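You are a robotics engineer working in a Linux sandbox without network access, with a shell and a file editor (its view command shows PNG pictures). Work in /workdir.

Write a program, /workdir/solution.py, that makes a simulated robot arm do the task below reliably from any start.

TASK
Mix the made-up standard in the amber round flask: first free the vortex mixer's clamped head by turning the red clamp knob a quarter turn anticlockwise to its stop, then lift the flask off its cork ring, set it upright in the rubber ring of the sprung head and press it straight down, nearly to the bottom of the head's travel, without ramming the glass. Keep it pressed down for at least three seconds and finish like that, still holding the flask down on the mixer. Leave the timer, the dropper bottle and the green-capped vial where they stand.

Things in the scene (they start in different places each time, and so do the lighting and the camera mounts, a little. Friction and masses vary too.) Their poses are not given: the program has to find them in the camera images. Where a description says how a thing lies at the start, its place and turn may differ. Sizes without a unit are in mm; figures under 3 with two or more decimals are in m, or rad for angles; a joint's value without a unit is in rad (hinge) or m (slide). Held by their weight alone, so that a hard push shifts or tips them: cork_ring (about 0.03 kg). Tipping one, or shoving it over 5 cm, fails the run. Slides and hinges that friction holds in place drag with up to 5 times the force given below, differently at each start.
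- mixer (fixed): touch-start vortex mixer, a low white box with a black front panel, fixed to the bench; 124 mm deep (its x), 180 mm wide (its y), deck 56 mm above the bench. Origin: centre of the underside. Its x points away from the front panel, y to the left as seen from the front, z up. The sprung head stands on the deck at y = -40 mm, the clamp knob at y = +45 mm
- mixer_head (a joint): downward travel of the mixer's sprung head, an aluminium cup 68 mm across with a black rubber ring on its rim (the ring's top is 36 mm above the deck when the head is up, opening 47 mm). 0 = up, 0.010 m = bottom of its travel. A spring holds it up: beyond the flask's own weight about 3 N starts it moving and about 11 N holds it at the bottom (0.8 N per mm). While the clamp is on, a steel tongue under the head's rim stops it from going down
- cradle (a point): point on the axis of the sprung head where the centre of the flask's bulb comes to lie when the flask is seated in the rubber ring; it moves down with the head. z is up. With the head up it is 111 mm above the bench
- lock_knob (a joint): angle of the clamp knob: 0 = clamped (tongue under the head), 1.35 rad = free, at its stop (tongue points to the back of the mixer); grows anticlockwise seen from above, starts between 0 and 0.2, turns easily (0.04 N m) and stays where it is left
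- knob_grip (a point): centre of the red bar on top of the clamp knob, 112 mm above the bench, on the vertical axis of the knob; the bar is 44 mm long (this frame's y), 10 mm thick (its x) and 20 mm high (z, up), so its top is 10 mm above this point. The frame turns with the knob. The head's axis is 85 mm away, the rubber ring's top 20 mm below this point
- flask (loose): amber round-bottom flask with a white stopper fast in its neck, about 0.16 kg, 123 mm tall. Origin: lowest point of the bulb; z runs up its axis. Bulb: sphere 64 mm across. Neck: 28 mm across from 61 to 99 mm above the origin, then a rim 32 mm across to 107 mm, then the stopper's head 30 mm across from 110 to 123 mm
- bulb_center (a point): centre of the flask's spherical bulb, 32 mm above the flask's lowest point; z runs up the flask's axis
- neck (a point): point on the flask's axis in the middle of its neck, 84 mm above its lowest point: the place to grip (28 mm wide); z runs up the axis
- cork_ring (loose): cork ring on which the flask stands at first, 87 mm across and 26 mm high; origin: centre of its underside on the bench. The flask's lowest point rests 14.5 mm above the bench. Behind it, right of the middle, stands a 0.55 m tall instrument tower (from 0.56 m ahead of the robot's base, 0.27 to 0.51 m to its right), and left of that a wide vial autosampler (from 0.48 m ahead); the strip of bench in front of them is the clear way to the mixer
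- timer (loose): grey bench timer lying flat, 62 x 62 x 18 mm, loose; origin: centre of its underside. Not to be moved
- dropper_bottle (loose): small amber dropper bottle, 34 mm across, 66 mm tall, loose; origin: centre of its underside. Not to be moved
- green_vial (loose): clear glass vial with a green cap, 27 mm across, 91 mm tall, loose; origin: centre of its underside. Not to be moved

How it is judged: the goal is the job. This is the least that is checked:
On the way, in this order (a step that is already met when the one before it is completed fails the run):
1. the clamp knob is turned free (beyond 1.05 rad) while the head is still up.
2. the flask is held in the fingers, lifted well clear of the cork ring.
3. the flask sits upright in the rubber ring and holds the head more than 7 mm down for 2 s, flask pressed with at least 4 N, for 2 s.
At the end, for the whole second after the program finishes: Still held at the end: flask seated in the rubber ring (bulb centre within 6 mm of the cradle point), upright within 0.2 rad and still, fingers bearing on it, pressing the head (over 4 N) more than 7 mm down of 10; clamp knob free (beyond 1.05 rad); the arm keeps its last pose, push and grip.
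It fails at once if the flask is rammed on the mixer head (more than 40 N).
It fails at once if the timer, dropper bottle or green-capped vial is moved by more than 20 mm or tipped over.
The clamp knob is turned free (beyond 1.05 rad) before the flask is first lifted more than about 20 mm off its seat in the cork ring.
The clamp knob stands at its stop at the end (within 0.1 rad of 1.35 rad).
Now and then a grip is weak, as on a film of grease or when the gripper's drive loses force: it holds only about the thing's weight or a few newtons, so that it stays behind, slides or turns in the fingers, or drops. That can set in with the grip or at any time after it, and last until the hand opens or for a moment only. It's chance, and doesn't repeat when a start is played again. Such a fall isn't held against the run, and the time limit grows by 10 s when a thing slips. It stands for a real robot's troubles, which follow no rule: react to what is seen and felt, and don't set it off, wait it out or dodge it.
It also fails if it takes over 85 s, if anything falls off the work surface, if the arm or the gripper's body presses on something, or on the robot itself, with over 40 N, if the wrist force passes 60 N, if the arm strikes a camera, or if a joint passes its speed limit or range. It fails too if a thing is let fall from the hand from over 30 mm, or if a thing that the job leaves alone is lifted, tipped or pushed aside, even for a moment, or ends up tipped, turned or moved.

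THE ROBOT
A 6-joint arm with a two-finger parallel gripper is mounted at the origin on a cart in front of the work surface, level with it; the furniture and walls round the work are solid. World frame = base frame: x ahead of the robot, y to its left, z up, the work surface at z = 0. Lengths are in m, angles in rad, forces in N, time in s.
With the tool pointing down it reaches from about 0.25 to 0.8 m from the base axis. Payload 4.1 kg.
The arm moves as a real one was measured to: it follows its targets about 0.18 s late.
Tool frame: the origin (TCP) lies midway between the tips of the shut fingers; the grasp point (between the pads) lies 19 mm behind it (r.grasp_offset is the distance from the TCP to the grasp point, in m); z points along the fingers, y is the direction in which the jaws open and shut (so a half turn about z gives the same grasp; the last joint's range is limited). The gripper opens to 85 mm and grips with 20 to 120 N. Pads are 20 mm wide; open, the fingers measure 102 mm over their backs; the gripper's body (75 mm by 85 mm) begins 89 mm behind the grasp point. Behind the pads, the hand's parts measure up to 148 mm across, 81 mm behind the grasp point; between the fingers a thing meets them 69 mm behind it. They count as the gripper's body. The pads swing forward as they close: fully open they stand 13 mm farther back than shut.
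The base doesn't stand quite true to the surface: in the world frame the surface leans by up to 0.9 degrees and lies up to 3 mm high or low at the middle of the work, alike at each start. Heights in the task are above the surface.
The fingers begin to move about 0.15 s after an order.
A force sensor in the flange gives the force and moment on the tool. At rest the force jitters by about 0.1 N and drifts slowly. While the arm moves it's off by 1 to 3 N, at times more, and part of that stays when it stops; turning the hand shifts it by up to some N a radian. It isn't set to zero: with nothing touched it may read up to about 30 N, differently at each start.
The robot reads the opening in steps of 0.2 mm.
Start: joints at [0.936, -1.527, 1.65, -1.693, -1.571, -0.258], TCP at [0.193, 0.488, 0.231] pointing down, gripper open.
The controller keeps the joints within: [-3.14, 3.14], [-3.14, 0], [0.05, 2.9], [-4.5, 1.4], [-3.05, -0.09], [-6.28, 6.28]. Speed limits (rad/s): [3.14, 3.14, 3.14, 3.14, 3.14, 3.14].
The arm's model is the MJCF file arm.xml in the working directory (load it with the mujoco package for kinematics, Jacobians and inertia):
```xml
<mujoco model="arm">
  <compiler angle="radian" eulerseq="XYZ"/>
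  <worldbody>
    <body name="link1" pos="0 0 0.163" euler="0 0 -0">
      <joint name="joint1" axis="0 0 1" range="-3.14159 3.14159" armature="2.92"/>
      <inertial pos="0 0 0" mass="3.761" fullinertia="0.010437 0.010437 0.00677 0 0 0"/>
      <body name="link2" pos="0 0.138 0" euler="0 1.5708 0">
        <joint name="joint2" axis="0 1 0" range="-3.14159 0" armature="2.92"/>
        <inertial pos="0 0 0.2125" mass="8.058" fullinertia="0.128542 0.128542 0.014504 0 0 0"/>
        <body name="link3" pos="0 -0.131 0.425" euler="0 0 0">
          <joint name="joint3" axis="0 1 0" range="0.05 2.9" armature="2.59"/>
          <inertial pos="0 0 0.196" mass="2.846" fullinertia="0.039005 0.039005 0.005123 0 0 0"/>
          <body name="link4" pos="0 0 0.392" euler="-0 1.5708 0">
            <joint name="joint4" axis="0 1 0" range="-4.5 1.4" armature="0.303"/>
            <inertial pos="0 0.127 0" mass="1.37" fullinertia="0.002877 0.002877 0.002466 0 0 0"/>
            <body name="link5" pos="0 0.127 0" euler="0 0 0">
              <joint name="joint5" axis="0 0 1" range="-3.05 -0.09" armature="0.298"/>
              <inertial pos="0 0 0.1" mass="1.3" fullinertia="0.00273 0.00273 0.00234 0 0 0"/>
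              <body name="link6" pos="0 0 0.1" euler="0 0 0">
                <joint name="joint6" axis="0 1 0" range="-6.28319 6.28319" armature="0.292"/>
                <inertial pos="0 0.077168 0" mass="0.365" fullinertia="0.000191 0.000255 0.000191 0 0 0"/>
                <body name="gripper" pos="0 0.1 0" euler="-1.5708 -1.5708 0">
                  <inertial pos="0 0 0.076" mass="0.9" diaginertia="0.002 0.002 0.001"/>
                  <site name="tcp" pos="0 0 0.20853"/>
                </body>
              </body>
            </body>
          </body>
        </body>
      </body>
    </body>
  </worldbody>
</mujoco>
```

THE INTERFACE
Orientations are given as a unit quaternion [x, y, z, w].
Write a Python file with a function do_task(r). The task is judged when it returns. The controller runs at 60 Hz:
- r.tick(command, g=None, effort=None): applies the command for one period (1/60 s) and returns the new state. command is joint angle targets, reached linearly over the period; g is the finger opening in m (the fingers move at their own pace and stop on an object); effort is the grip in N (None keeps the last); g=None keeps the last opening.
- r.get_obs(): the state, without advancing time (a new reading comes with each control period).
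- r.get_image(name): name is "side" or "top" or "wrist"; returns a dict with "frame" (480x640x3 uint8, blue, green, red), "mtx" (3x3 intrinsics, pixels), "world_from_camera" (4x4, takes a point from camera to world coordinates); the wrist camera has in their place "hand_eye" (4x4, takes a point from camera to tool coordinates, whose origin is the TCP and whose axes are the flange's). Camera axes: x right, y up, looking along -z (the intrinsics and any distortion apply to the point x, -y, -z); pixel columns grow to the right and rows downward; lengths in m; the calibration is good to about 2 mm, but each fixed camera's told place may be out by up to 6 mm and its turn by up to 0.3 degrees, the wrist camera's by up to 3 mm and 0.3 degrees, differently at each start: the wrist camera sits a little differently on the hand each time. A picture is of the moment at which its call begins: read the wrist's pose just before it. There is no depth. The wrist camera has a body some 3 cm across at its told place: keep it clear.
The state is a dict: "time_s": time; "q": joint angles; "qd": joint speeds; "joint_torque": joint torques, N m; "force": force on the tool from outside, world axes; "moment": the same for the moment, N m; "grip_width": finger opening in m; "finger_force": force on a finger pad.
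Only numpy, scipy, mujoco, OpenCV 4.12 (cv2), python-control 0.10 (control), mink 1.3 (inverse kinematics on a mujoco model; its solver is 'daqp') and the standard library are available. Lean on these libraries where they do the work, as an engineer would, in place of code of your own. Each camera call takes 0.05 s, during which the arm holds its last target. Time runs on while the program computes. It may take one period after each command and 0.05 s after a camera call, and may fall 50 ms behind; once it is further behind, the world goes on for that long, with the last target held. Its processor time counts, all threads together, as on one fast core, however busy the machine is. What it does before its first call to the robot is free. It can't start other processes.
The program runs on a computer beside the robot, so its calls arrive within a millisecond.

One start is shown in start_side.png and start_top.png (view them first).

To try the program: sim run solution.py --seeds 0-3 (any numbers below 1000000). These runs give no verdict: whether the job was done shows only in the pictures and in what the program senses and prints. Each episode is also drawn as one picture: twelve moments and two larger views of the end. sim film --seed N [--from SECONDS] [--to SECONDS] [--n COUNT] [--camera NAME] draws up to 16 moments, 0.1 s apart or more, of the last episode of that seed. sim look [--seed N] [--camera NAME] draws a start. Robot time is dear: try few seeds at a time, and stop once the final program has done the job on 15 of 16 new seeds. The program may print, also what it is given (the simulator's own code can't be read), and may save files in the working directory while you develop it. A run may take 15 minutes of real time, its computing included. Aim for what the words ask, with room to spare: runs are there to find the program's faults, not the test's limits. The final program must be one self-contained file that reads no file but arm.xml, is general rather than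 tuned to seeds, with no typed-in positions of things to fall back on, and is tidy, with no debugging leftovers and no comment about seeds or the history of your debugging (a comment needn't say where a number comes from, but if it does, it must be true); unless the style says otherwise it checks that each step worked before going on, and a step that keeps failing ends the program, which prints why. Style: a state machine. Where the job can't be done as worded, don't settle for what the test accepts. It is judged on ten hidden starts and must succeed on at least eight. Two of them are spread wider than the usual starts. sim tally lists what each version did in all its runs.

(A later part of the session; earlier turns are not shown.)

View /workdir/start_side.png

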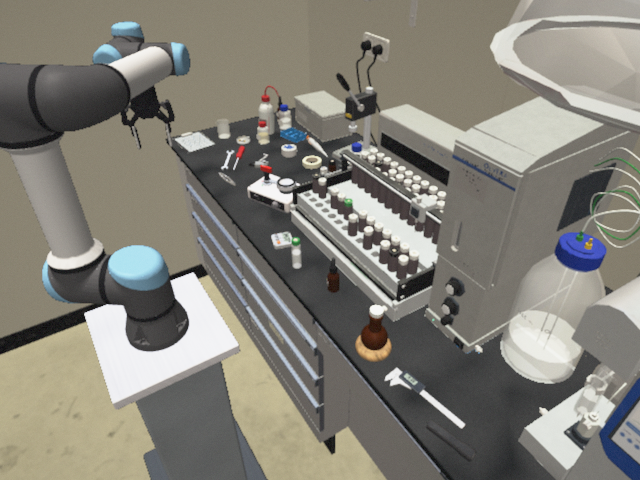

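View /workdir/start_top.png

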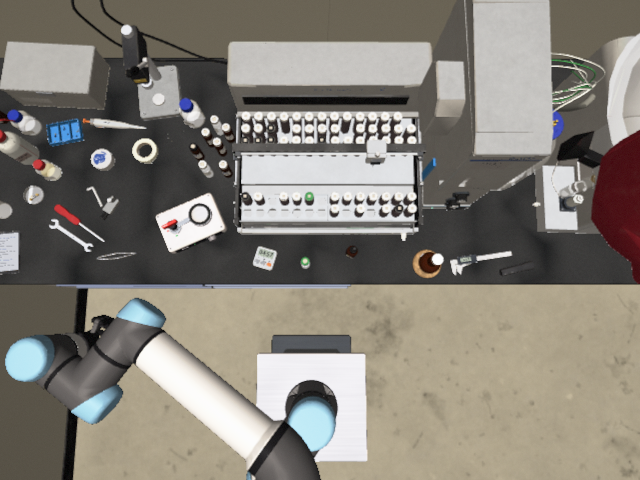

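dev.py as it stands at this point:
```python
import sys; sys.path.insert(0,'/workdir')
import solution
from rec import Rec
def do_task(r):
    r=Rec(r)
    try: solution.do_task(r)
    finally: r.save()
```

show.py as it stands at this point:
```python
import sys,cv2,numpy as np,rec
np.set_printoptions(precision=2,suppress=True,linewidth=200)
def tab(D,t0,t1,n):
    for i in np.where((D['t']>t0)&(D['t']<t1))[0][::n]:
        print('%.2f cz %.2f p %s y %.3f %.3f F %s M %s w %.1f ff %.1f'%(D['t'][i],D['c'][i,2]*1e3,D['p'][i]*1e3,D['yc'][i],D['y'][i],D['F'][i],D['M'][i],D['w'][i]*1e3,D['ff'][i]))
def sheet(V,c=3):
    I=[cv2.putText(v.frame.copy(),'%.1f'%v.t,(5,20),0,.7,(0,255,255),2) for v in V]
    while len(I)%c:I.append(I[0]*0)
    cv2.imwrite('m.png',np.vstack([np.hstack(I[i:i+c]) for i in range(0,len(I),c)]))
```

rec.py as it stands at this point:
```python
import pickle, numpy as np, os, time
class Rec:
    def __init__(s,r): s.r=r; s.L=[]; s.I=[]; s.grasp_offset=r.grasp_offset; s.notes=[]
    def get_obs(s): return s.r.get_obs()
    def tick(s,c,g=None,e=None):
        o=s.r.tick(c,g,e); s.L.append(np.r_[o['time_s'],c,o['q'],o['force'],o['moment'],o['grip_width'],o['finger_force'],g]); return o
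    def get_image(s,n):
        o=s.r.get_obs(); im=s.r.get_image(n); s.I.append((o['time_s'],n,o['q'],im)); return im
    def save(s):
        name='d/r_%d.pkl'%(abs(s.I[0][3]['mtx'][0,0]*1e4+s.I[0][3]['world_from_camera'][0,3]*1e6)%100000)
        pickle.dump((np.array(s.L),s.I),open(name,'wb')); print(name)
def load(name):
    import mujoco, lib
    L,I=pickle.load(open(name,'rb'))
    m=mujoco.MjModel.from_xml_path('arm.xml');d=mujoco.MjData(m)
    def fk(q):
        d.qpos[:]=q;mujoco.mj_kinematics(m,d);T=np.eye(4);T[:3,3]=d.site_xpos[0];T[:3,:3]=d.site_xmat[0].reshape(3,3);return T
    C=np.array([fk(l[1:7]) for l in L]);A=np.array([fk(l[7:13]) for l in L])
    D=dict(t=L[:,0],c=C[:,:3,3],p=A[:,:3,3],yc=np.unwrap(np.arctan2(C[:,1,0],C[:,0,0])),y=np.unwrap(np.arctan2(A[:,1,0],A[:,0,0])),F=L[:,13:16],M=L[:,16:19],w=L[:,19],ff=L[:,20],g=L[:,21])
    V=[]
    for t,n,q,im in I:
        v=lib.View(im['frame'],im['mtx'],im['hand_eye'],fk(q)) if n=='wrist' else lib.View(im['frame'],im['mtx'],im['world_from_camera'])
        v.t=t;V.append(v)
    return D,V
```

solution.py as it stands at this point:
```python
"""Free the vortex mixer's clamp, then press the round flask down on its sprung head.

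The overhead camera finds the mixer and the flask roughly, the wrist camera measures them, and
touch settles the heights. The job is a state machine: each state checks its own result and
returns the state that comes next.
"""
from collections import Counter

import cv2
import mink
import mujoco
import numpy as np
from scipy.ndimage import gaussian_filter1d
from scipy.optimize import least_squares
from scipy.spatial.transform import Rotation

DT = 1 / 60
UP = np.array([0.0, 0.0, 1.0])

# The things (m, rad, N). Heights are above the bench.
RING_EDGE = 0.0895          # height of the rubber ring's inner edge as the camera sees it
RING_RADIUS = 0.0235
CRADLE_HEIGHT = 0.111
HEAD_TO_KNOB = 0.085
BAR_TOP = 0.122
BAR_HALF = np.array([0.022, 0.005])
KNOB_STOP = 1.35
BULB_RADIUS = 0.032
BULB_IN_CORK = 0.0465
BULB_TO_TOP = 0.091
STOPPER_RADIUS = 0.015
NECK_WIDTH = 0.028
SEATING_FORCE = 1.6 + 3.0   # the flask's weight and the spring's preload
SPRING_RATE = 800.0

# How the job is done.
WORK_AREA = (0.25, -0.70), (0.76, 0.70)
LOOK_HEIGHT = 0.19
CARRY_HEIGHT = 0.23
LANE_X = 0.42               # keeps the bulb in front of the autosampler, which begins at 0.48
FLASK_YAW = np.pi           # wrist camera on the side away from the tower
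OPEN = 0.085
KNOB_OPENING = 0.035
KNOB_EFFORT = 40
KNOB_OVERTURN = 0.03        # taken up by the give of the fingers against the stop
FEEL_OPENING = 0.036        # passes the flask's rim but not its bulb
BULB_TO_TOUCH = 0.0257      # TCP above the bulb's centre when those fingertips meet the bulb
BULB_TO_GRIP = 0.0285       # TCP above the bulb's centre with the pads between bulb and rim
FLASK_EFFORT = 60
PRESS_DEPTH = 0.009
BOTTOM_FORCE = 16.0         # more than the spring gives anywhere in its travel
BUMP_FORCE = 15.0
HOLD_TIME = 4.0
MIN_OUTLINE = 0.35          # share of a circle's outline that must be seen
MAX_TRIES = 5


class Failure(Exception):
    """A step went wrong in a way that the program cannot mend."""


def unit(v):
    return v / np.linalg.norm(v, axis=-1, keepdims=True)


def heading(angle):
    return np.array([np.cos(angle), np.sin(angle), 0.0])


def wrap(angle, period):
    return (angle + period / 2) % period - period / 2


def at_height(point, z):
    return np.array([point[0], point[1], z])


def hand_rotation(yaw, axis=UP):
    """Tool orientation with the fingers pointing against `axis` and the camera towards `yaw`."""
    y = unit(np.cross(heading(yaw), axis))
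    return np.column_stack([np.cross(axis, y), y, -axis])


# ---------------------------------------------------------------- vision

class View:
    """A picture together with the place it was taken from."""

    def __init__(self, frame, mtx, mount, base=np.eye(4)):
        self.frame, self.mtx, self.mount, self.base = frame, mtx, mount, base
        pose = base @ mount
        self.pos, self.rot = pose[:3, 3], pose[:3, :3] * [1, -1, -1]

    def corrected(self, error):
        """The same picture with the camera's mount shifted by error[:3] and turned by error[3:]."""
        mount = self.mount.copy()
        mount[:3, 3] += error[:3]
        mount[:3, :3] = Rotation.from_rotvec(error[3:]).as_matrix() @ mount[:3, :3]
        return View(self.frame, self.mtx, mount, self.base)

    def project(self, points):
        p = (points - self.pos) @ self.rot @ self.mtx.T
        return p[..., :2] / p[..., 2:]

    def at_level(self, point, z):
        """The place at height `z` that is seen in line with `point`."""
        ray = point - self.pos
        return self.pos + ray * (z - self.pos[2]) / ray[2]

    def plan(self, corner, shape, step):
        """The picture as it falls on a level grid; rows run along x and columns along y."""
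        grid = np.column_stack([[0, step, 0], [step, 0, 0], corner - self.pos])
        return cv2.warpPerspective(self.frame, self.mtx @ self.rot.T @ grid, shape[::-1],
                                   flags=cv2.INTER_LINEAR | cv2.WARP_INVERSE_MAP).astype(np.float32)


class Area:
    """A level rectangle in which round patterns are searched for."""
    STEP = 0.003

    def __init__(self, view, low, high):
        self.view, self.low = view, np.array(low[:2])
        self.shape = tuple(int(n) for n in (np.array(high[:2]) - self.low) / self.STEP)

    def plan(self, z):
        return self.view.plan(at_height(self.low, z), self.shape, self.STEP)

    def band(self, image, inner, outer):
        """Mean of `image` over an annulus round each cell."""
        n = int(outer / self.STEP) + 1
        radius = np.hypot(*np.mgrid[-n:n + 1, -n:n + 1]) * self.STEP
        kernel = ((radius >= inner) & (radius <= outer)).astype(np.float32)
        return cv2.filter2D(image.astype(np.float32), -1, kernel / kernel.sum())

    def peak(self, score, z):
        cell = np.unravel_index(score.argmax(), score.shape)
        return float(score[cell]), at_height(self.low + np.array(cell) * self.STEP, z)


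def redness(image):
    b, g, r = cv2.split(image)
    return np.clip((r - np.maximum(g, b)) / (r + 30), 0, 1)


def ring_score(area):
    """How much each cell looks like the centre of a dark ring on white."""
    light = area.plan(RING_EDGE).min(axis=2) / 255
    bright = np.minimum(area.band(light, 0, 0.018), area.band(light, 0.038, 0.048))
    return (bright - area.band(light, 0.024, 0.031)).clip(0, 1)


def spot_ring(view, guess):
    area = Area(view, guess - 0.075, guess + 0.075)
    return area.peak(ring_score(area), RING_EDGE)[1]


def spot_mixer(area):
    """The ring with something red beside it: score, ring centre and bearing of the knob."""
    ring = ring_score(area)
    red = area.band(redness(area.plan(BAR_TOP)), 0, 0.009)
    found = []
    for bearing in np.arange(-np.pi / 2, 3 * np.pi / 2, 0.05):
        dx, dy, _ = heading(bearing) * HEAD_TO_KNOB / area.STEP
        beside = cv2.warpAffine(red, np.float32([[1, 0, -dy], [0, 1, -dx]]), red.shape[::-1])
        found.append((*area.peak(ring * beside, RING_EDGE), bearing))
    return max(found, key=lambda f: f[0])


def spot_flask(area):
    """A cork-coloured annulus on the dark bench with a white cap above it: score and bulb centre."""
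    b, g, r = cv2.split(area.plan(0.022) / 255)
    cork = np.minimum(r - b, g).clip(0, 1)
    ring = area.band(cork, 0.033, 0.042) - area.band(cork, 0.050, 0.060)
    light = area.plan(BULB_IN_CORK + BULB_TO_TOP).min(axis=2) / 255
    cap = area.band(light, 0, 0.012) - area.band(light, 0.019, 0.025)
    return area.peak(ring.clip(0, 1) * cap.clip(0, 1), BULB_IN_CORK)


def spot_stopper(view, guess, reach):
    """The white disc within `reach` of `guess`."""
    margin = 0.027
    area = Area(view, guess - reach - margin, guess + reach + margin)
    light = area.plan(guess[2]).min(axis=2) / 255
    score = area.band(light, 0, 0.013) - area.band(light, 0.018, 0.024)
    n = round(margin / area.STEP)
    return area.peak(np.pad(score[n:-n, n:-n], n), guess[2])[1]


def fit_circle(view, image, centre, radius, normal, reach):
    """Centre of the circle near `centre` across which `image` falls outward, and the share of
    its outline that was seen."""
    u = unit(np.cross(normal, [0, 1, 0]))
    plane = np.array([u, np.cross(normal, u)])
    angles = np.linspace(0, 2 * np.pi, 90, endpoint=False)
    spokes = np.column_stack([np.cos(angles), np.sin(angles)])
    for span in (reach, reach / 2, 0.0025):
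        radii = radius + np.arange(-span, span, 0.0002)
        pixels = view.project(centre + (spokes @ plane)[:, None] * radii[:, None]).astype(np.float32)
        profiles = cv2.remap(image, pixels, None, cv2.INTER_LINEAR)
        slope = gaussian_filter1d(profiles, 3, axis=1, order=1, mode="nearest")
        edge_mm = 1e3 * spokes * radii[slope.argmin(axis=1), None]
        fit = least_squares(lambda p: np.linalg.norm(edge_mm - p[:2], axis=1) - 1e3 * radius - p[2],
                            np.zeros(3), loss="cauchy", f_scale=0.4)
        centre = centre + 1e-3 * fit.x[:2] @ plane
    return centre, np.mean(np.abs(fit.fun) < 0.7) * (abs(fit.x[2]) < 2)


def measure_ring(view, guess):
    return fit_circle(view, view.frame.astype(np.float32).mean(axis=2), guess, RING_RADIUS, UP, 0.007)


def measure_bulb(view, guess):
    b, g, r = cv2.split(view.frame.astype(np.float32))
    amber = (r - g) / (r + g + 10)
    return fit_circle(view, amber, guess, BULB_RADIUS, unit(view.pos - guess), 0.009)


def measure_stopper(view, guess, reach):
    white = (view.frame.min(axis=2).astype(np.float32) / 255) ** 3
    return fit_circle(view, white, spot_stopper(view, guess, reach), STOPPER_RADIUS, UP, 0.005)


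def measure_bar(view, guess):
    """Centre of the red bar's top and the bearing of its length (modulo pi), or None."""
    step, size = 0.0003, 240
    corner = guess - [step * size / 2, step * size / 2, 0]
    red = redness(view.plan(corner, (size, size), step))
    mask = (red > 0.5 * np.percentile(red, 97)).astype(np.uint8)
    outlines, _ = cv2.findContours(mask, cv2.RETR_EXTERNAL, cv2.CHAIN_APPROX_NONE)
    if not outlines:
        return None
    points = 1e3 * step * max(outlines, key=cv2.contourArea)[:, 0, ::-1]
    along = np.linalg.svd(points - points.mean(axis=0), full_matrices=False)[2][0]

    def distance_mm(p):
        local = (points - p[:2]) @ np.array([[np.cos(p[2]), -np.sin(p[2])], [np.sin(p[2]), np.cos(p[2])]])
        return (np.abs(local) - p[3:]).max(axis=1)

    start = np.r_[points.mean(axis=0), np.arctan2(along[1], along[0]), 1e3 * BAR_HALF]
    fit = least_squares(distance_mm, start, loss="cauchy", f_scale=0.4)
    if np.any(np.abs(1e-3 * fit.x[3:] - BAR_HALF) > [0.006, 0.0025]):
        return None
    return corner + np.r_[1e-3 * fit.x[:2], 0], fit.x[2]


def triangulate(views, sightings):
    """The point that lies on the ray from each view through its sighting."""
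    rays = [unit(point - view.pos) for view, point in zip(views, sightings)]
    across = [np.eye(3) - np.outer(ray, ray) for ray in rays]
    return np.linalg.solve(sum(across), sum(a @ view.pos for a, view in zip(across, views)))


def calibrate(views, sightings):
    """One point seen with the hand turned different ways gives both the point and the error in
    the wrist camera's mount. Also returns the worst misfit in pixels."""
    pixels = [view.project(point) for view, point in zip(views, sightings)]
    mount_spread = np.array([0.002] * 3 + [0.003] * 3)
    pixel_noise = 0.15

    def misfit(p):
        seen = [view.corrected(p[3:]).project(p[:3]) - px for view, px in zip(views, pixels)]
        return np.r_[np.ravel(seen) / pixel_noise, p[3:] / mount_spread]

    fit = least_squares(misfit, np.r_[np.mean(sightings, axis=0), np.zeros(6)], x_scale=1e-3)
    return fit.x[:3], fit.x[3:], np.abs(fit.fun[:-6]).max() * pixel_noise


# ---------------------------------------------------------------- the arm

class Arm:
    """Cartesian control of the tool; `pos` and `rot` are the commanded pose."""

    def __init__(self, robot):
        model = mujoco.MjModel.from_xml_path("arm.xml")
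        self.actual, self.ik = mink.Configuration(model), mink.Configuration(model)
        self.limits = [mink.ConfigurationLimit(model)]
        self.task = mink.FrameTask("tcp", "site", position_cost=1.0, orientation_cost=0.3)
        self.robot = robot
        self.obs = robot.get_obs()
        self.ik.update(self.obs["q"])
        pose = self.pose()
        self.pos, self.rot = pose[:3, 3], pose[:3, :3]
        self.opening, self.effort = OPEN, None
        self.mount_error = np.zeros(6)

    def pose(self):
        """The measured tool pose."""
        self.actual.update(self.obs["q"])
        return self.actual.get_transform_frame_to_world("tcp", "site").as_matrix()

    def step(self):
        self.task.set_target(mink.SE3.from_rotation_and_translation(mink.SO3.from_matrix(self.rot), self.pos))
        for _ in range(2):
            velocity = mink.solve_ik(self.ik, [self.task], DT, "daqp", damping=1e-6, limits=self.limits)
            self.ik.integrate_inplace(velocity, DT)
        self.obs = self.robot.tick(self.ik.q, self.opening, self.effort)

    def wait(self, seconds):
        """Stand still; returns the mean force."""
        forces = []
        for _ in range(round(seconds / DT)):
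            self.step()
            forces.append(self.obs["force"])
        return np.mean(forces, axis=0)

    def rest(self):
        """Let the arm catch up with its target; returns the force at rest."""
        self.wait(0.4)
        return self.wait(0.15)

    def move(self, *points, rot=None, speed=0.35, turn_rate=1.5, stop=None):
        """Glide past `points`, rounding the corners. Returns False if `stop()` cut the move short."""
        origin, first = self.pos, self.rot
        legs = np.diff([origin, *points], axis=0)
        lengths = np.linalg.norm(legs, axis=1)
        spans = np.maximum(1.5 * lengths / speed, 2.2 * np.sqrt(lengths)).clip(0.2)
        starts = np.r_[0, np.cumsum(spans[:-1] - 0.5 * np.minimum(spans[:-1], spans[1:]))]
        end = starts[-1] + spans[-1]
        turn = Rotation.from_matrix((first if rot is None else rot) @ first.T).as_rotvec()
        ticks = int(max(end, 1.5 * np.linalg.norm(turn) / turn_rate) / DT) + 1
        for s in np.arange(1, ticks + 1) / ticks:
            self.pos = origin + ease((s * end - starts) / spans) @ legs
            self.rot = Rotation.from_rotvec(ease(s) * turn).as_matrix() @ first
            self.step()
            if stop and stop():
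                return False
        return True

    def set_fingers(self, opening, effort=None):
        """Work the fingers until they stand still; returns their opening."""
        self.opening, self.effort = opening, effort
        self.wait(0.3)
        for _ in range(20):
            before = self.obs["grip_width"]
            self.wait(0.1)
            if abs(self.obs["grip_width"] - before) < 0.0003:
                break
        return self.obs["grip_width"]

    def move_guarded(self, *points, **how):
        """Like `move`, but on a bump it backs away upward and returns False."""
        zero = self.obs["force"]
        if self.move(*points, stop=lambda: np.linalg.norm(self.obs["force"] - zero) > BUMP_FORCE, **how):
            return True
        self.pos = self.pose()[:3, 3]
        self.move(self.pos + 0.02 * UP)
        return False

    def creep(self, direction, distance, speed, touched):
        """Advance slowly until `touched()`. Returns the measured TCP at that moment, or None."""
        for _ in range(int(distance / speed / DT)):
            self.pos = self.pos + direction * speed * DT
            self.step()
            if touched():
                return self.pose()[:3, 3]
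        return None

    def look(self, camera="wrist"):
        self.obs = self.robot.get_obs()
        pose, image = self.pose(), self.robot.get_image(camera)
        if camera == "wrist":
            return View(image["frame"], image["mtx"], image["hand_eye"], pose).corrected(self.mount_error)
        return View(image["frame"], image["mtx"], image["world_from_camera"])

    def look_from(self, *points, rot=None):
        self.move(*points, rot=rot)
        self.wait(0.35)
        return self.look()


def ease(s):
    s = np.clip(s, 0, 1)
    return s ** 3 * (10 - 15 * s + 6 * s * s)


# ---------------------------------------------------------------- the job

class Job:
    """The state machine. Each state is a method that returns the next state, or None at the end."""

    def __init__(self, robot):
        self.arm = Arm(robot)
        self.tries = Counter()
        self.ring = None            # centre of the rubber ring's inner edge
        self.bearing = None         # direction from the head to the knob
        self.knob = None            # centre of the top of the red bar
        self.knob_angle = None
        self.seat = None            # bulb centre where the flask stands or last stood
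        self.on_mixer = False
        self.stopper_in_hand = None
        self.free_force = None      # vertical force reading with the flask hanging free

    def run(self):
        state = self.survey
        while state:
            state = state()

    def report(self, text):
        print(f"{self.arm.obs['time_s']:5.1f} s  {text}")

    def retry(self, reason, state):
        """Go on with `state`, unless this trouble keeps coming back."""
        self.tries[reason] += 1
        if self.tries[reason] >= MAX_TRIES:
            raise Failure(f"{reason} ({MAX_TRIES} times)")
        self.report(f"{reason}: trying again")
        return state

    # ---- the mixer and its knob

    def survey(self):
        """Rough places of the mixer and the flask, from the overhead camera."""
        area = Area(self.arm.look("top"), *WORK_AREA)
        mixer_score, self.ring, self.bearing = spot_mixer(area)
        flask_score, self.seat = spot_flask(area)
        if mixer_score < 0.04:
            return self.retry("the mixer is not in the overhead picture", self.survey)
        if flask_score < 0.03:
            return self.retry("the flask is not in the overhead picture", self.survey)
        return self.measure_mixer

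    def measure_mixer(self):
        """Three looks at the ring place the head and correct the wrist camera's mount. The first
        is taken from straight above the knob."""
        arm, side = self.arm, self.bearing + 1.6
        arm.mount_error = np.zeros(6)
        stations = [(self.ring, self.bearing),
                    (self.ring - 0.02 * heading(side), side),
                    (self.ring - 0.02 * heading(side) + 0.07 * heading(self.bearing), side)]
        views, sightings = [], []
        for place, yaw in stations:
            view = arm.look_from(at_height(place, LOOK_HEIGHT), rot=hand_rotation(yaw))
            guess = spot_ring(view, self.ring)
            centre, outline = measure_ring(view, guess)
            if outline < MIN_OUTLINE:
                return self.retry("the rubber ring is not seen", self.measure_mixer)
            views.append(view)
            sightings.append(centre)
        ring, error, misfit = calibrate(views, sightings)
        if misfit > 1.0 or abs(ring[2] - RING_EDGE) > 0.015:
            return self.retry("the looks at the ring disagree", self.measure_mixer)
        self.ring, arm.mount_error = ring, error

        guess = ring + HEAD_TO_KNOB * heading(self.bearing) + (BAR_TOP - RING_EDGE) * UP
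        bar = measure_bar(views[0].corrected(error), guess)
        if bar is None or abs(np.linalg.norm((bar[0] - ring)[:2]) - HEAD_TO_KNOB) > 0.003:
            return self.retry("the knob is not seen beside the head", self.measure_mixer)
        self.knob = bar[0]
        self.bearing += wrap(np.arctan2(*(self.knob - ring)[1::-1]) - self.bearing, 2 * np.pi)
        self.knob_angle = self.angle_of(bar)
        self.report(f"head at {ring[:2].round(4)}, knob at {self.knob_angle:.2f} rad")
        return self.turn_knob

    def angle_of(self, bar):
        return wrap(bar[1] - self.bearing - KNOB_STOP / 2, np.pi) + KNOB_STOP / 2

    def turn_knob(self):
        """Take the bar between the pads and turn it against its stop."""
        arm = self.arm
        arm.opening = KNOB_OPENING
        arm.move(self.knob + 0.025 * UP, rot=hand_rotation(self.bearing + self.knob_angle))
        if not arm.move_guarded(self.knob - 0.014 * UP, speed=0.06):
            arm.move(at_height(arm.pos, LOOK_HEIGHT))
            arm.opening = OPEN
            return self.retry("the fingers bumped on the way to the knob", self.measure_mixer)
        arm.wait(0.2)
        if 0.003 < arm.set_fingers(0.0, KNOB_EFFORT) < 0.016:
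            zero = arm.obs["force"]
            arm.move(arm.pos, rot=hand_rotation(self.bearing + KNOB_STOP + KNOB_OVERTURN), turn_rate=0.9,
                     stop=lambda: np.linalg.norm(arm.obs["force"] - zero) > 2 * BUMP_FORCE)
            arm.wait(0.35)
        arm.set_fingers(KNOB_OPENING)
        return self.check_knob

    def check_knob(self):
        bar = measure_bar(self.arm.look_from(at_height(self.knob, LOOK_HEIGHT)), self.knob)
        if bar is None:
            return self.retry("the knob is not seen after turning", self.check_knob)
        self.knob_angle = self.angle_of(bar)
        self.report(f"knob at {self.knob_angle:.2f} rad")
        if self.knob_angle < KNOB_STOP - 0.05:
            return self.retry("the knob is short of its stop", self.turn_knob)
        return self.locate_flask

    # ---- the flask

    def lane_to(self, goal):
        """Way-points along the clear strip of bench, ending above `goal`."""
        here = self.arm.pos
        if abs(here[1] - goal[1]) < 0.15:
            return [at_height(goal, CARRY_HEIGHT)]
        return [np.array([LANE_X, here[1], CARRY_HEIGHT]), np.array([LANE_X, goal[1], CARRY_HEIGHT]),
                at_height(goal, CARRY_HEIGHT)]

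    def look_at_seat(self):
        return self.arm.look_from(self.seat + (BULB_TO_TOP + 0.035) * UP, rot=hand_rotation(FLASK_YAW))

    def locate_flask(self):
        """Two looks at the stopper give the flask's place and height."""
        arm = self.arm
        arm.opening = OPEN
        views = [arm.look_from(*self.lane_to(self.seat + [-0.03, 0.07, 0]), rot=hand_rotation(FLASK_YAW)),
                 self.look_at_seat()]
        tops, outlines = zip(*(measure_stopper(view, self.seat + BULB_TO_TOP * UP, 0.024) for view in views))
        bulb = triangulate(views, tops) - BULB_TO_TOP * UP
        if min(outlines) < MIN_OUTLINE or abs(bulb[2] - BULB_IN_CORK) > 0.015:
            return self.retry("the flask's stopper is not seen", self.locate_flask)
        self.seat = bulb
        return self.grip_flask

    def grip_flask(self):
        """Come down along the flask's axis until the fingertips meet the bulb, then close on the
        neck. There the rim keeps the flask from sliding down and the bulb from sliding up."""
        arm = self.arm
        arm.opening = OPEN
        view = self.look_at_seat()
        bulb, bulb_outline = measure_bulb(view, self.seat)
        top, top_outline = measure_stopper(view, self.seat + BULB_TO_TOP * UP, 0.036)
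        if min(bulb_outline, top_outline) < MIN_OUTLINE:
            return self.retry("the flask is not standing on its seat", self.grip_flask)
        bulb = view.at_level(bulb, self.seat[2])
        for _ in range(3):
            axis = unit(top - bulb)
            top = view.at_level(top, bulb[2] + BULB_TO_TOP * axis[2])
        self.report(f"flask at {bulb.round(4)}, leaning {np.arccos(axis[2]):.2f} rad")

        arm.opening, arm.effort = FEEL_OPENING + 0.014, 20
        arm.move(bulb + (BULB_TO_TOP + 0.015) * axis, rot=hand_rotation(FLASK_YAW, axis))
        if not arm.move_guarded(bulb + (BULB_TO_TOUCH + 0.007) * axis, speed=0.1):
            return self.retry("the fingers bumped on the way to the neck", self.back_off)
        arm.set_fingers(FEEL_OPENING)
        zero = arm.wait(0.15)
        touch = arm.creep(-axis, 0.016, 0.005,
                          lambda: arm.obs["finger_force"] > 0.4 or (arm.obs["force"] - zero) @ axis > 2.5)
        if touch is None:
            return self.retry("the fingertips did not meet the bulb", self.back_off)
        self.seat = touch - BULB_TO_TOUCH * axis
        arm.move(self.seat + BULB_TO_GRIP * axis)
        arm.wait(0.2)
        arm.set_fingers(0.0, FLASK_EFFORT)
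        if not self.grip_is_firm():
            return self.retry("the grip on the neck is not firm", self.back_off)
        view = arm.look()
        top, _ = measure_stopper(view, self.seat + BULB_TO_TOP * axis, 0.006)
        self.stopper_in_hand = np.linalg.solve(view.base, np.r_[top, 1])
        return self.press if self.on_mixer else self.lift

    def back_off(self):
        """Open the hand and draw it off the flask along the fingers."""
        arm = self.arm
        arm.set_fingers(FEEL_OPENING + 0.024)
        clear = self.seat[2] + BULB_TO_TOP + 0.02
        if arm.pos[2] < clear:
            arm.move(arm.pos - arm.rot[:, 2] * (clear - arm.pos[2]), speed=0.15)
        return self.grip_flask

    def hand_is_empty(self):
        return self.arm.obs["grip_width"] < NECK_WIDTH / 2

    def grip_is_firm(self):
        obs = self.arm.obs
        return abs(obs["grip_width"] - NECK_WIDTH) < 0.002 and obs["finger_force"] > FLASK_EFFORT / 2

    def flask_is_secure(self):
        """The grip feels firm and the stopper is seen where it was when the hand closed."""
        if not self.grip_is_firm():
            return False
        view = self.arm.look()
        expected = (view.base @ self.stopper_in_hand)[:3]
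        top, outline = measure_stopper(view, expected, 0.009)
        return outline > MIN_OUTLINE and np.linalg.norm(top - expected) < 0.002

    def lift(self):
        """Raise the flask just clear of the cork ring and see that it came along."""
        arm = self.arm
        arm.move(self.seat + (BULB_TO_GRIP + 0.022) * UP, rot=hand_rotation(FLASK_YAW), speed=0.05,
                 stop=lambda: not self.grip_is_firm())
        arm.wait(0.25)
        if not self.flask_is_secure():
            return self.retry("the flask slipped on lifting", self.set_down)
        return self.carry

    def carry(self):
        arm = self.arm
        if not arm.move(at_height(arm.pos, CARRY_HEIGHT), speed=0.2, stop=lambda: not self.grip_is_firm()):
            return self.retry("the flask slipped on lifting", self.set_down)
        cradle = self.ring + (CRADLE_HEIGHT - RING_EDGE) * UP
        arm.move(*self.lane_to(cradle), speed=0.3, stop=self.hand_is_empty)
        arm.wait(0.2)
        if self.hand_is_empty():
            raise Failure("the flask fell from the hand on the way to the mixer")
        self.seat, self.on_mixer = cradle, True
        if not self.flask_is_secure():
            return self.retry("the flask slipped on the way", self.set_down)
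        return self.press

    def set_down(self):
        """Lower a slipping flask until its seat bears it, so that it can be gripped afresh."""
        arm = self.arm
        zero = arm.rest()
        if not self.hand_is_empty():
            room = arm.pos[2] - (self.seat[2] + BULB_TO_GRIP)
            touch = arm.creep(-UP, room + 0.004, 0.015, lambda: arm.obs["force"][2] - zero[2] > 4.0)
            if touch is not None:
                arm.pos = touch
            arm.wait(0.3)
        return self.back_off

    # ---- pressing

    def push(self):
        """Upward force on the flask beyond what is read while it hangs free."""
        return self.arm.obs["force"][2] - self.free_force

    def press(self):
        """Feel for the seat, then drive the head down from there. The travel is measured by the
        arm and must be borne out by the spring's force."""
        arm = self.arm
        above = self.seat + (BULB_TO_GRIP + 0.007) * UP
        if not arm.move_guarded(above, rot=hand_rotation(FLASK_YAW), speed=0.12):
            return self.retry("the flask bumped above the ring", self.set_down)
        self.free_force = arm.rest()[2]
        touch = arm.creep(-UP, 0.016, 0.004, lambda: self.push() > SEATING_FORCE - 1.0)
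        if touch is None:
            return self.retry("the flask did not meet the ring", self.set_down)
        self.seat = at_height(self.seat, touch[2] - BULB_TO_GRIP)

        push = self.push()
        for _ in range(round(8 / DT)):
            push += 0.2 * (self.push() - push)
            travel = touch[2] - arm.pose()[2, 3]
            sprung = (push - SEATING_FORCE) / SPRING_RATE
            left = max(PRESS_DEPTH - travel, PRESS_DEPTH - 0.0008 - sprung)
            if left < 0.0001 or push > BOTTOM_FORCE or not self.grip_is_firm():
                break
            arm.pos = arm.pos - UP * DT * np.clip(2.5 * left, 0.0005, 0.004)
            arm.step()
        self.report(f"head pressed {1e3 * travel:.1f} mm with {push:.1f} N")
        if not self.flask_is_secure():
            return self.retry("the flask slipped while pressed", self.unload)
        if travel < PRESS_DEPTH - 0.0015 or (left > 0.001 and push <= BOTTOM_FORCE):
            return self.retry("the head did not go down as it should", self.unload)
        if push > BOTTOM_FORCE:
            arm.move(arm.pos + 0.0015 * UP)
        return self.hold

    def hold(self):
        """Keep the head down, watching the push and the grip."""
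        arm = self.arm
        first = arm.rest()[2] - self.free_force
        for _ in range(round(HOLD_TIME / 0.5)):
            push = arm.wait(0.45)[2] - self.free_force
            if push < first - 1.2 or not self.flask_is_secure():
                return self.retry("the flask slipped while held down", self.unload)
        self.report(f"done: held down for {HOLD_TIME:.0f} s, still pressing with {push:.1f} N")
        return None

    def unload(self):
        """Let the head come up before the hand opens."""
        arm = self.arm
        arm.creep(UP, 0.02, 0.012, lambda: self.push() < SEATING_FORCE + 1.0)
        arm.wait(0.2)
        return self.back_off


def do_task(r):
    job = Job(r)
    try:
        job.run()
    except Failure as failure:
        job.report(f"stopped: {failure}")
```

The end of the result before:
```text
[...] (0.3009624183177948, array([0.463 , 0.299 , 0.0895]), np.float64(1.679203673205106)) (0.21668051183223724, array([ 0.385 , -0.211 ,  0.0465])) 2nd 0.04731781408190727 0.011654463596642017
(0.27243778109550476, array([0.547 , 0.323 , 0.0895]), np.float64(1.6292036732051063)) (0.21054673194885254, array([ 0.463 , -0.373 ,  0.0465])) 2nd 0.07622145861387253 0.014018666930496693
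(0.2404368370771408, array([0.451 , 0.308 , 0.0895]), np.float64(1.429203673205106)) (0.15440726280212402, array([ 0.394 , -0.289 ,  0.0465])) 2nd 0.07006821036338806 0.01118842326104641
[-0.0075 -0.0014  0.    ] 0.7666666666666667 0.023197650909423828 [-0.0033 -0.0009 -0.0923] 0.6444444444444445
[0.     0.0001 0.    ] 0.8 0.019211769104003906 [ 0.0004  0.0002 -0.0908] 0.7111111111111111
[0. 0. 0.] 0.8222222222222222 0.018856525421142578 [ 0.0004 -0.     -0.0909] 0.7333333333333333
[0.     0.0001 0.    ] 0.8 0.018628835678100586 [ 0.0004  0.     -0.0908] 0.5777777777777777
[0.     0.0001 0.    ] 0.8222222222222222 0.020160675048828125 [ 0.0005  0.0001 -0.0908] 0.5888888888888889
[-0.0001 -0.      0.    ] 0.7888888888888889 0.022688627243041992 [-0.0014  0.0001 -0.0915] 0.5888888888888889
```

```bash
cd /workdir; sed -i 's/mixer_score < 0.04/mixer_score < 0.10/; s/flask_score < 0.03/flask_score < 0.04/' solution.py; sim run dev.py --seeds 2-5
```

```text
seed 2: ran (39.92 s)
  peaks (forces smoothed over 0.04 s; joint_speed as a share of its limit): {'wrist_N': 10.16, 'joint_speed': 0.58}
  printed:
      5.2 s  head at [0.5629 0.3208], knob at 0.12 rad
     12.4 s  knob at 1.35 rad
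     18.0 s  flask at [ 0.4307 -0.3445  0.0428], leaning 0.01 rad
     34.0 s  head pressed 8.9 mm with 12.1 N
     38.6 s  done: held down for 4 s, still pressing with 12.0 N
    d/r_52327.pkl
seed 3: ran (39.93 s)
  peaks (forces smoothed over 0.04 s; joint_speed as a share of its limit): {'wrist_N': 10.44, 'joint_speed': 0.58}
  printed:
      4.7 s  head at [0.4328 0.3138], knob at 0.01 rad
     12.2 s  knob at 1.35 rad
     17.5 s  flask at [ 0.4246 -0.319   0.0457], leaning 0.01 rad
     34.0 s  head pressed 8.9 mm with 11.4 N
     38.6 s  done: held down for 4 s, still pressing with 11.7 N
    d/r_67642.pkl
seed 4: ran (37.33 s)
  peaks (forces smoothed over 0.04 s; joint_speed as a share of its limit): {'wrist_N': 11.31, 'joint_speed': 0.58}
  printed:
      5.0 s  head at [0.5091 0.2962], knob at 0.12 rad
     12.2 s  knob at 1.34 rad
     17.1 s  flask at [ 0.4269 -0.2166  0.0398], leaning 0.01 rad
     31.4 s  head pressed 9.8 mm with 11.1 N
     36.0 s  done: held down for 4 s, still pressing with 11.4 N
    d/r_68357.pkl
seed 5: ran (40.83 s)
  peaks (forces smoothed over 0.04 s; joint_speed as a share of its limit): {'wrist_N': 10.17, 'joint_speed': 0.58}
  printed:
      5.2 s  head at [0.5755 0.3366], knob at 0.00 rad
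     12.7 s  knob at 1.35 rad
     18.6 s  flask at [ 0.4915 -0.3847  0.0439], leaning 0.02 rad
     34.9 s  head pressed 8.9 mm with 12.6 N
     39.5 s  done: held down for 4 s, still pressing with 12.5 N
    d/r_41341.pkl
seed 2 drawn, picture: /workdir/pics/film_7_2.png
seed 3 drawn, picture: /workdir/pics/film_7_3.png
seed 4 drawn, picture: /workdir/pics/film_7_4.png
seed 5 drawn, picture: /workdir/pics/film_7_5.png
4 run
```

```bash
cd /workdir; python - <<'E'
from show import *
D,V=rec.load('d/r_68357.pkl')
tab(D,27,32,8)
E
```

View /workdir/pics/film_7_5.png

```text
27.02 cz 142.14 p [509.07 296.19 154.16] y 3.142 3.142 F [-13.93  -1.27  -7.76] M [-0.08  0.48  0.08] w 28.1 ff 59.1
27.15 cz 140.89 p [508.97 296.15 145.27] y 3.142 3.142 F [-13.76  -0.52  -7.36] M [-0.08  0.45  0.08] w 28.1 ff 59.1
27.28 cz 140.89 p [508.97 296.16 141.88] y 3.142 3.142 F [-13.96  -1.26  -6.84] M [-0.08  0.46  0.08] w 28.1 ff 59.1
27.42 cz 140.89 p [509.   296.17 141.  ] y 3.142 3.142 F [-13.63  -1.18  -6.5 ] M [-0.06  0.45  0.09] w 28.1 ff 59.1
27.55 cz 140.89 p [509.01 296.17 140.79] y 3.142 3.142 F [-13.48  -1.27  -6.22] M [-0.08  0.46  0.07] w 28.1 ff 59.1
27.68 cz 140.89 p [509.01 296.17 140.73] y 3.142 3.142 F [-13.47  -1.53  -6.43] M [-0.08  0.45  0.09] w 28.1 ff 59.1
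27.82 cz 140.42 p [509.02 296.17 140.69] y 3.142 3.142 F [-13.61  -1.58  -6.13] M [-0.06  0.45  0.09] w 28.1 ff 59.1
27.95 cz 139.89 p [509.01 296.18 140.36] y 3.142 3.142 F [-13.78  -1.48  -6.34] M [-0.08  0.45  0.07] w 28.1 ff 59.1
28.08 cz 139.35 p [509.01 296.17 139.88] y 3.142 3.142 F [-14.34  -1.7   -7.04] M [-0.08  0.47  0.08] w 28.1 ff 59.1
28.22 cz 138.82 p [509.01 296.17 139.35] y 3.142 3.142 F [-13.84  -1.55  -7.5 ] M [-0.09  0.48  0.08] w 28.1 ff 59.1
28.35 cz 138.29 p [509.01 296.17 138.83] y 3.142 3.142 F [-13.8   -2.11  -7.11] M [-0.09  0.46  0.08] w 28.1 ff 59.1
28.48 cz 137.75 p [509.01 296.2  138.31] y 3.142 3.142 F [-13.92  -2.09  -6.6 ] M [-0.01  0.54  0.07] w 28.1 ff 59.1
28.62 cz 137.22 p [509.05 296.31 137.9 ] y 3.142 3.142 F [-14.78  -1.63  -3.65] M [0.11 0.64 0.08] w 28.1 ff 59.4
28.75 cz 136.69 p [509.21 296.32 137.67] y 3.142 3.142 F [-14.49  -1.53  -1.71] M [0.03 0.73 0.08] w 28.1 ff 59.7
28.88 cz 136.15 p [509.23 296.34 137.19] y 3.142 3.142 F [-14.68  -1.55  -1.34] M [0.01 0.75 0.08] w 28.1 ff 59.7
29.02 cz 135.62 p [509.25 296.34 136.7 ] y 3.142 3.142 F [-14.77  -0.96  -1.14] M [0.02 0.75 0.07] w 28.1 ff 59.8
29.15 cz 135.09 p [509.26 296.34 136.19] y 3.142 3.142 F [-14.76  -0.29  -1.15] M [0.03 0.76 0.09] w 28.1 ff 59.8
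29.28 cz 134.55 p [509.28 296.34 135.69] y 3.142 3.142 F [-15.03  -0.98  -0.91] M [0.01 0.77 0.09] w 28.1 ff 59.9
29.42 cz 134.02 p [509.31 296.35 135.21] y 3.142 3.142 F [-14.87  -0.97  -0.61] M [-0.01  0.77  0.09] w 28.1 ff 59.9
29.55 cz 133.49 p [509.33 296.35 134.71] y 3.142 3.142 F [-15.18  -1.41  -0.24] M [-0.02  0.8   0.08] w 28.1 ff 59.9
29.68 cz 132.95 p [509.35 296.35 134.2 ] y 3.142 3.142 F [-15.54  -1.54  -0.13] M [-0.03  0.81  0.09] w 28.1 ff 60.0
29.82 cz 132.42 p [509.37 296.36 133.71] y 3.142 3.142 F [-15.21  -1.32   0.41] M [-0.05  0.82  0.07] w 28.1 ff 60.0
29.95 cz 131.89 p [509.39 296.36 133.22] y 3.142 3.142 F [-15.44  -1.76   0.86] M [-0.06  0.82  0.09] w 28.1 ff 60.1
30.08 cz 131.35 p [509.4  296.38 132.72] y 3.142 3.142 F [-15.18  -1.33   1.38] M [-0.06  0.82  0.09] w 28.1 ff 60.1
30.22 cz 130.82 p [509.43 296.37 132.22] y 3.142 3.142 F [-15.09  -1.     1.67] M [-0.05  0.83  0.08] w 28.1 ff 60.1
30.35 cz 130.29 p [509.45 296.38 131.73] y 3.142 3.142 F [-14.93  -0.9    1.79] M [-0.06  0.86  0.09] w 28.1 ff 60.2
30.48 cz 129.75 p [509.46 296.38 131.22] y 3.142 3.142 F [-14.78  -0.65   1.91] M [-0.07  0.84  0.09] w 28.1 ff 60.2
30.62 cz 129.22 p [509.49 296.38 130.72] y 3.142 3.142 F [-15.11  -0.5    2.82] M [-0.07  0.87  0.09] w 28.1 ff 60.3
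30.75 cz 128.69 p [509.52 296.39 130.23] y 3.142 3.142 F [-14.96  -0.5    3.35] M [-0.07  0.87  0.09] w 28.1 ff 60.3
30.88 cz 128.15 p [509.53 296.39 129.74] y 3.142 3.142 F [-15.11  -0.68   3.33] M [-0.1   0.88  0.09] w 28.1 ff 60.3
31.02 cz 127.64 p [509.55 296.39 129.23] y 3.142 3.142 F [-15.65  -1.28   3.48] M [-0.12  0.91  0.1 ] w 28.1 ff 60.4
31.15 cz 127.20 p [509.58 296.4  128.76] y 3.142 3.142 F [-15.34  -1.21   4.14] M [-0.14  0.9   0.09] w 28.1 ff 60.4
31.28 cz 126.93 p [509.59 296.41 128.33] y 3.142 3.142 F [-15.17  -1.62   4.45] M [-0.14  0.91  0.09] w 28.1 ff 60.5
31.42 cz 126.83 p [509.61 296.41 128.05] y 3.142 3.142 F [-15.31  -1.77   4.79] M [-0.16  0.92  0.08] w 28.1 ff 60.5
31.60 cz 126.82 p [509.61 296.41 127.88] y 3.142 3.142 F [-15.45  -1.63   5.04] M [-0.17  0.94  0.09] w 28.1 ff 60.5
31.73 cz 126.82 p [509.61 296.41 127.85] y 3.142 3.142 F [-15.9   -1.99   5.01] M [-0.16  0.94  0.08] w 28.1 ff 60.5
31.87 cz 126.82 p [509.62 296.41 127.85] y 3.142 3.142 F [-15.49  -2.01   5.01] M [-0.17  0.92  0.09] w 28.1 ff 60.5
```

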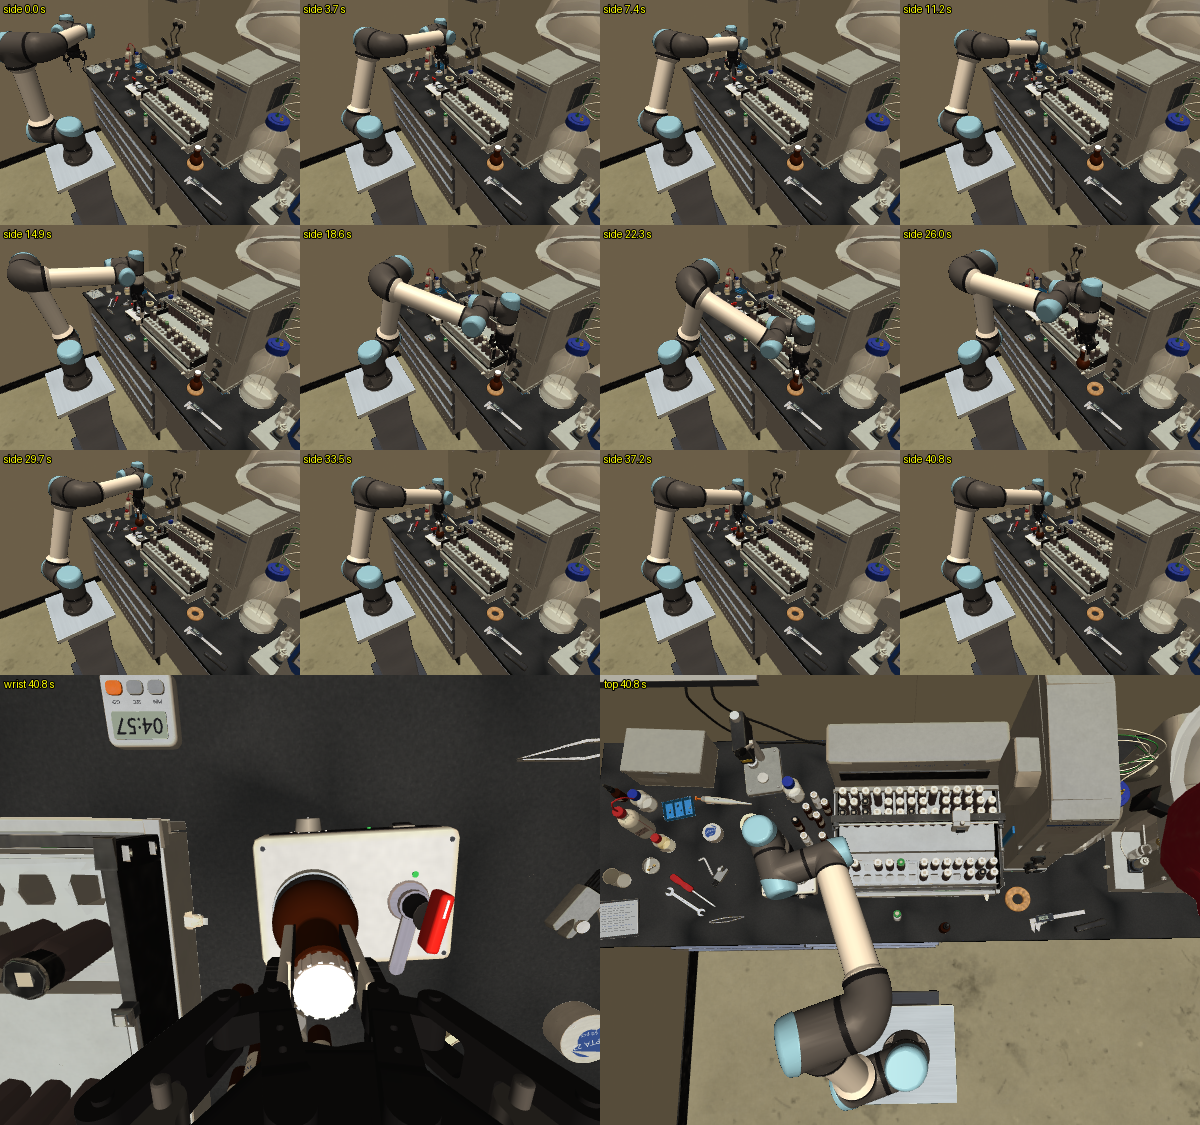

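```bash
cd /workdir; python - <<'E'
s=open('solution.py').read()
def rep(a,b):
    global s
    assert s.count(a)==1,a
    s=s.replace(a,b)
rep("self.knob - 0.014 * UP","self.knob - 0.0125 * UP")
rep("(BULB_TO_TOUCH + 0.007)","(BULB_TO_TOUCH + 0.009)")
rep("arm.creep(-axis, 0.016,","arm.creep(-axis, 0.020,")
rep("(BULB_TO_GRIP + 0.007)","(BULB_TO_GRIP + 0.010)")
rep("arm.creep(-UP, 0.016,","arm.creep(-UP, 0.020,")
rep("PRESS_DEPTH - 0.0008 - sprung","PRESS_DEPTH - 0.0015 - sprung")
open('solution.py','w').write(s)
E
cat > inj.py <<'E'
import sys; sys.path.insert(0,'/workdir')
import solution
from rec import Rec
def make(plan):
    # plan: list of (state, delay, forced opening); each fault lasts until the hand is opened
    def do_task(r):
        r=Rec(r); job=solution.Job(r); todo=list(plan); F={'on':None,'at':None,'shut':False}
        tick=r.tick
        def t(c,g=None,e=None):
            now=job.arm.obs['time_s']
            if F['at'] and now>=F['at'][0] and g==0: F['on']=F['at'][1]; F['at']=None; print('   inject',now)
            if g>0: F['on']=None
            return tick(c,F['on'] or g,e)
        r.tick=t
        st=job.survey
        try:
            while st:
                print('   >',st.__name__,round(job.arm.obs['time_s'],1))
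                if todo and todo[0][0]==st.__name__:
                    _,d,w=todo.pop(0); F['at']=(job.arm.obs['time_s']+d,w)
                st=st()
        except solution.Failure as f: print('stopped',f)
        finally: r.save()
    return do_task
E
cat > i1.py <<'E'
import sys; sys.path.insert(0,'/workdir')
import inj
do_task=inj.make([('turn_knob',4.2,.03),('lift',0,.034),('hold',1,.031)])
E
cat > i2.py <<'E'
import sys; sys.path.insert(0,'/workdir')
import inj
do_task=inj.make([('carry',.5,.029),('carry',3,.029),('press',4,.033)])
E
sim run i1.py --seeds 6; sim run i2.py --seeds 7
```

```text
seed 6: ran (69.48 s)
  peaks (forces smoothed over 0.04 s; joint_speed as a share of its limit): {'wrist_N': 16.85, 'joint_speed': 0.58}
  printed:
       > survey 0.0
       > measure_mixer 0.0
      4.8 s  head at [0.4501 0.3118], knob at 0.19 rad
       > turn_knob 4.8
       inject 8.95
       > check_knob 10.6
     11.6 s  knob at 0.88 rad
     11.6 s  the knob is short of its stop: trying again
       > turn_knob 11.6
       > check_knob 15.5
     16.4 s  knob at 1.35 rad
       > locate_flask 16.4
       > grip_flask 21.1
     21.7 s  flask at [ 0.4131 -0.2993  0.0459], leaning 0.01 rad
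       > lift 27.0
       inject 27.0
     27.5 s  the flask slipped on lifting: trying again
       > set_down 27.5
       > back_off 28.7
       > grip_flask 30.1
     30.7 s  flask at [ 0.4138 -0.2992  0.0435], leaning 0.05 rad
       > lift 35.5
       > carry 36.5
       > press 41.1
     48.2 s  head pressed 8.9 mm with 12.6 N
       > hold 48.2
       inject 49.1833
     49.7 s  the flask slipped while held down: trying again
       > unload 49.7
       > back_off 50.7
       > grip_flask 52.0
     52.7 s  flask at [0.4499 0.3118 0.1087], leaning 0.00 rad
       > press 57.5
     63.6 s  head pressed 8.9 mm with 12.3 N
       > hold 63.6
     68.1 s  done: held down for 4 s, still pressing with 12.3 N
    d/r_49265.pkl
seed 6 drawn, picture: /workdir/pics/film_8_6.png
1 run
seed 7: stopped at 85.00 s: out of time (85.0 s)
  peaks (forces smoothed over 0.04 s; joint_speed as a share of its limit): {'wrist_N': 10.71, 'joint_speed': 0.58}
  printed:
       > survey 0.0
       > measure_mixer 0.0
      4.9 s  head at [0.5043 0.3334], knob at 0.17 rad
       > turn_knob 4.9
       > check_knob 10.9
     11.9 s  knob at 1.35 rad
       > locate_flask 11.9
       > grip_flask 16.7
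     17.3 s  flask at [ 0.4133 -0.2764  0.045 ], leaning 0.02 rad
       > lift 22.4
     22.7 s  the flask slipped on lifting: trying again
       > set_down 22.7
       > back_off 23.8
       > grip_flask 25.1
     25.7 s  flask at [ 0.4136 -0.2764  0.0435], leaning 0.02 rad
       > lift 30.5
     30.9 s  the flask slipped on lifting: trying again
       > set_down 30.9
       > back_off 31.9
       > grip_flask 33.2
     33.9 s  flask at [ 0.4136 -0.2764  0.0435], leaning 0.02 rad
       > lift 38.7
       > carry 39.6
       inject 40.15
     40.3 s  the flask slipped on lifting: trying again
       > set_down 40.3
       > back_off 49.0
       > grip_flask 50.3
     50.9 s  flask at [ 0.4136 -0.2764  0.0435], leaning 0.00 rad
       > lift 55.7
     56.0 s  the flask slipped on lifting: trying again
       > set_down 56.0
       > back_off 57.1
       > grip_flask 58.4
     59.0 s  flask at [ 0.4136 -0.2764  0.0435], leaning 0.01 rad
       > lift 63.8
       > carry 64.8
       inject 67.8
     69.6 s  the flask slipped on the way: trying again
       > set_down 69.6
       > back_off 76.7
       > grip_flask 78.0
     78.7 s  flask at [0.504  0.3335 0.108 ], leaning 0.02 rad
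       > press 83.2
    d/r_67207.pkl
seed 7 drawn, picture: /workdir/pics/film_9_7.png
1 run
```

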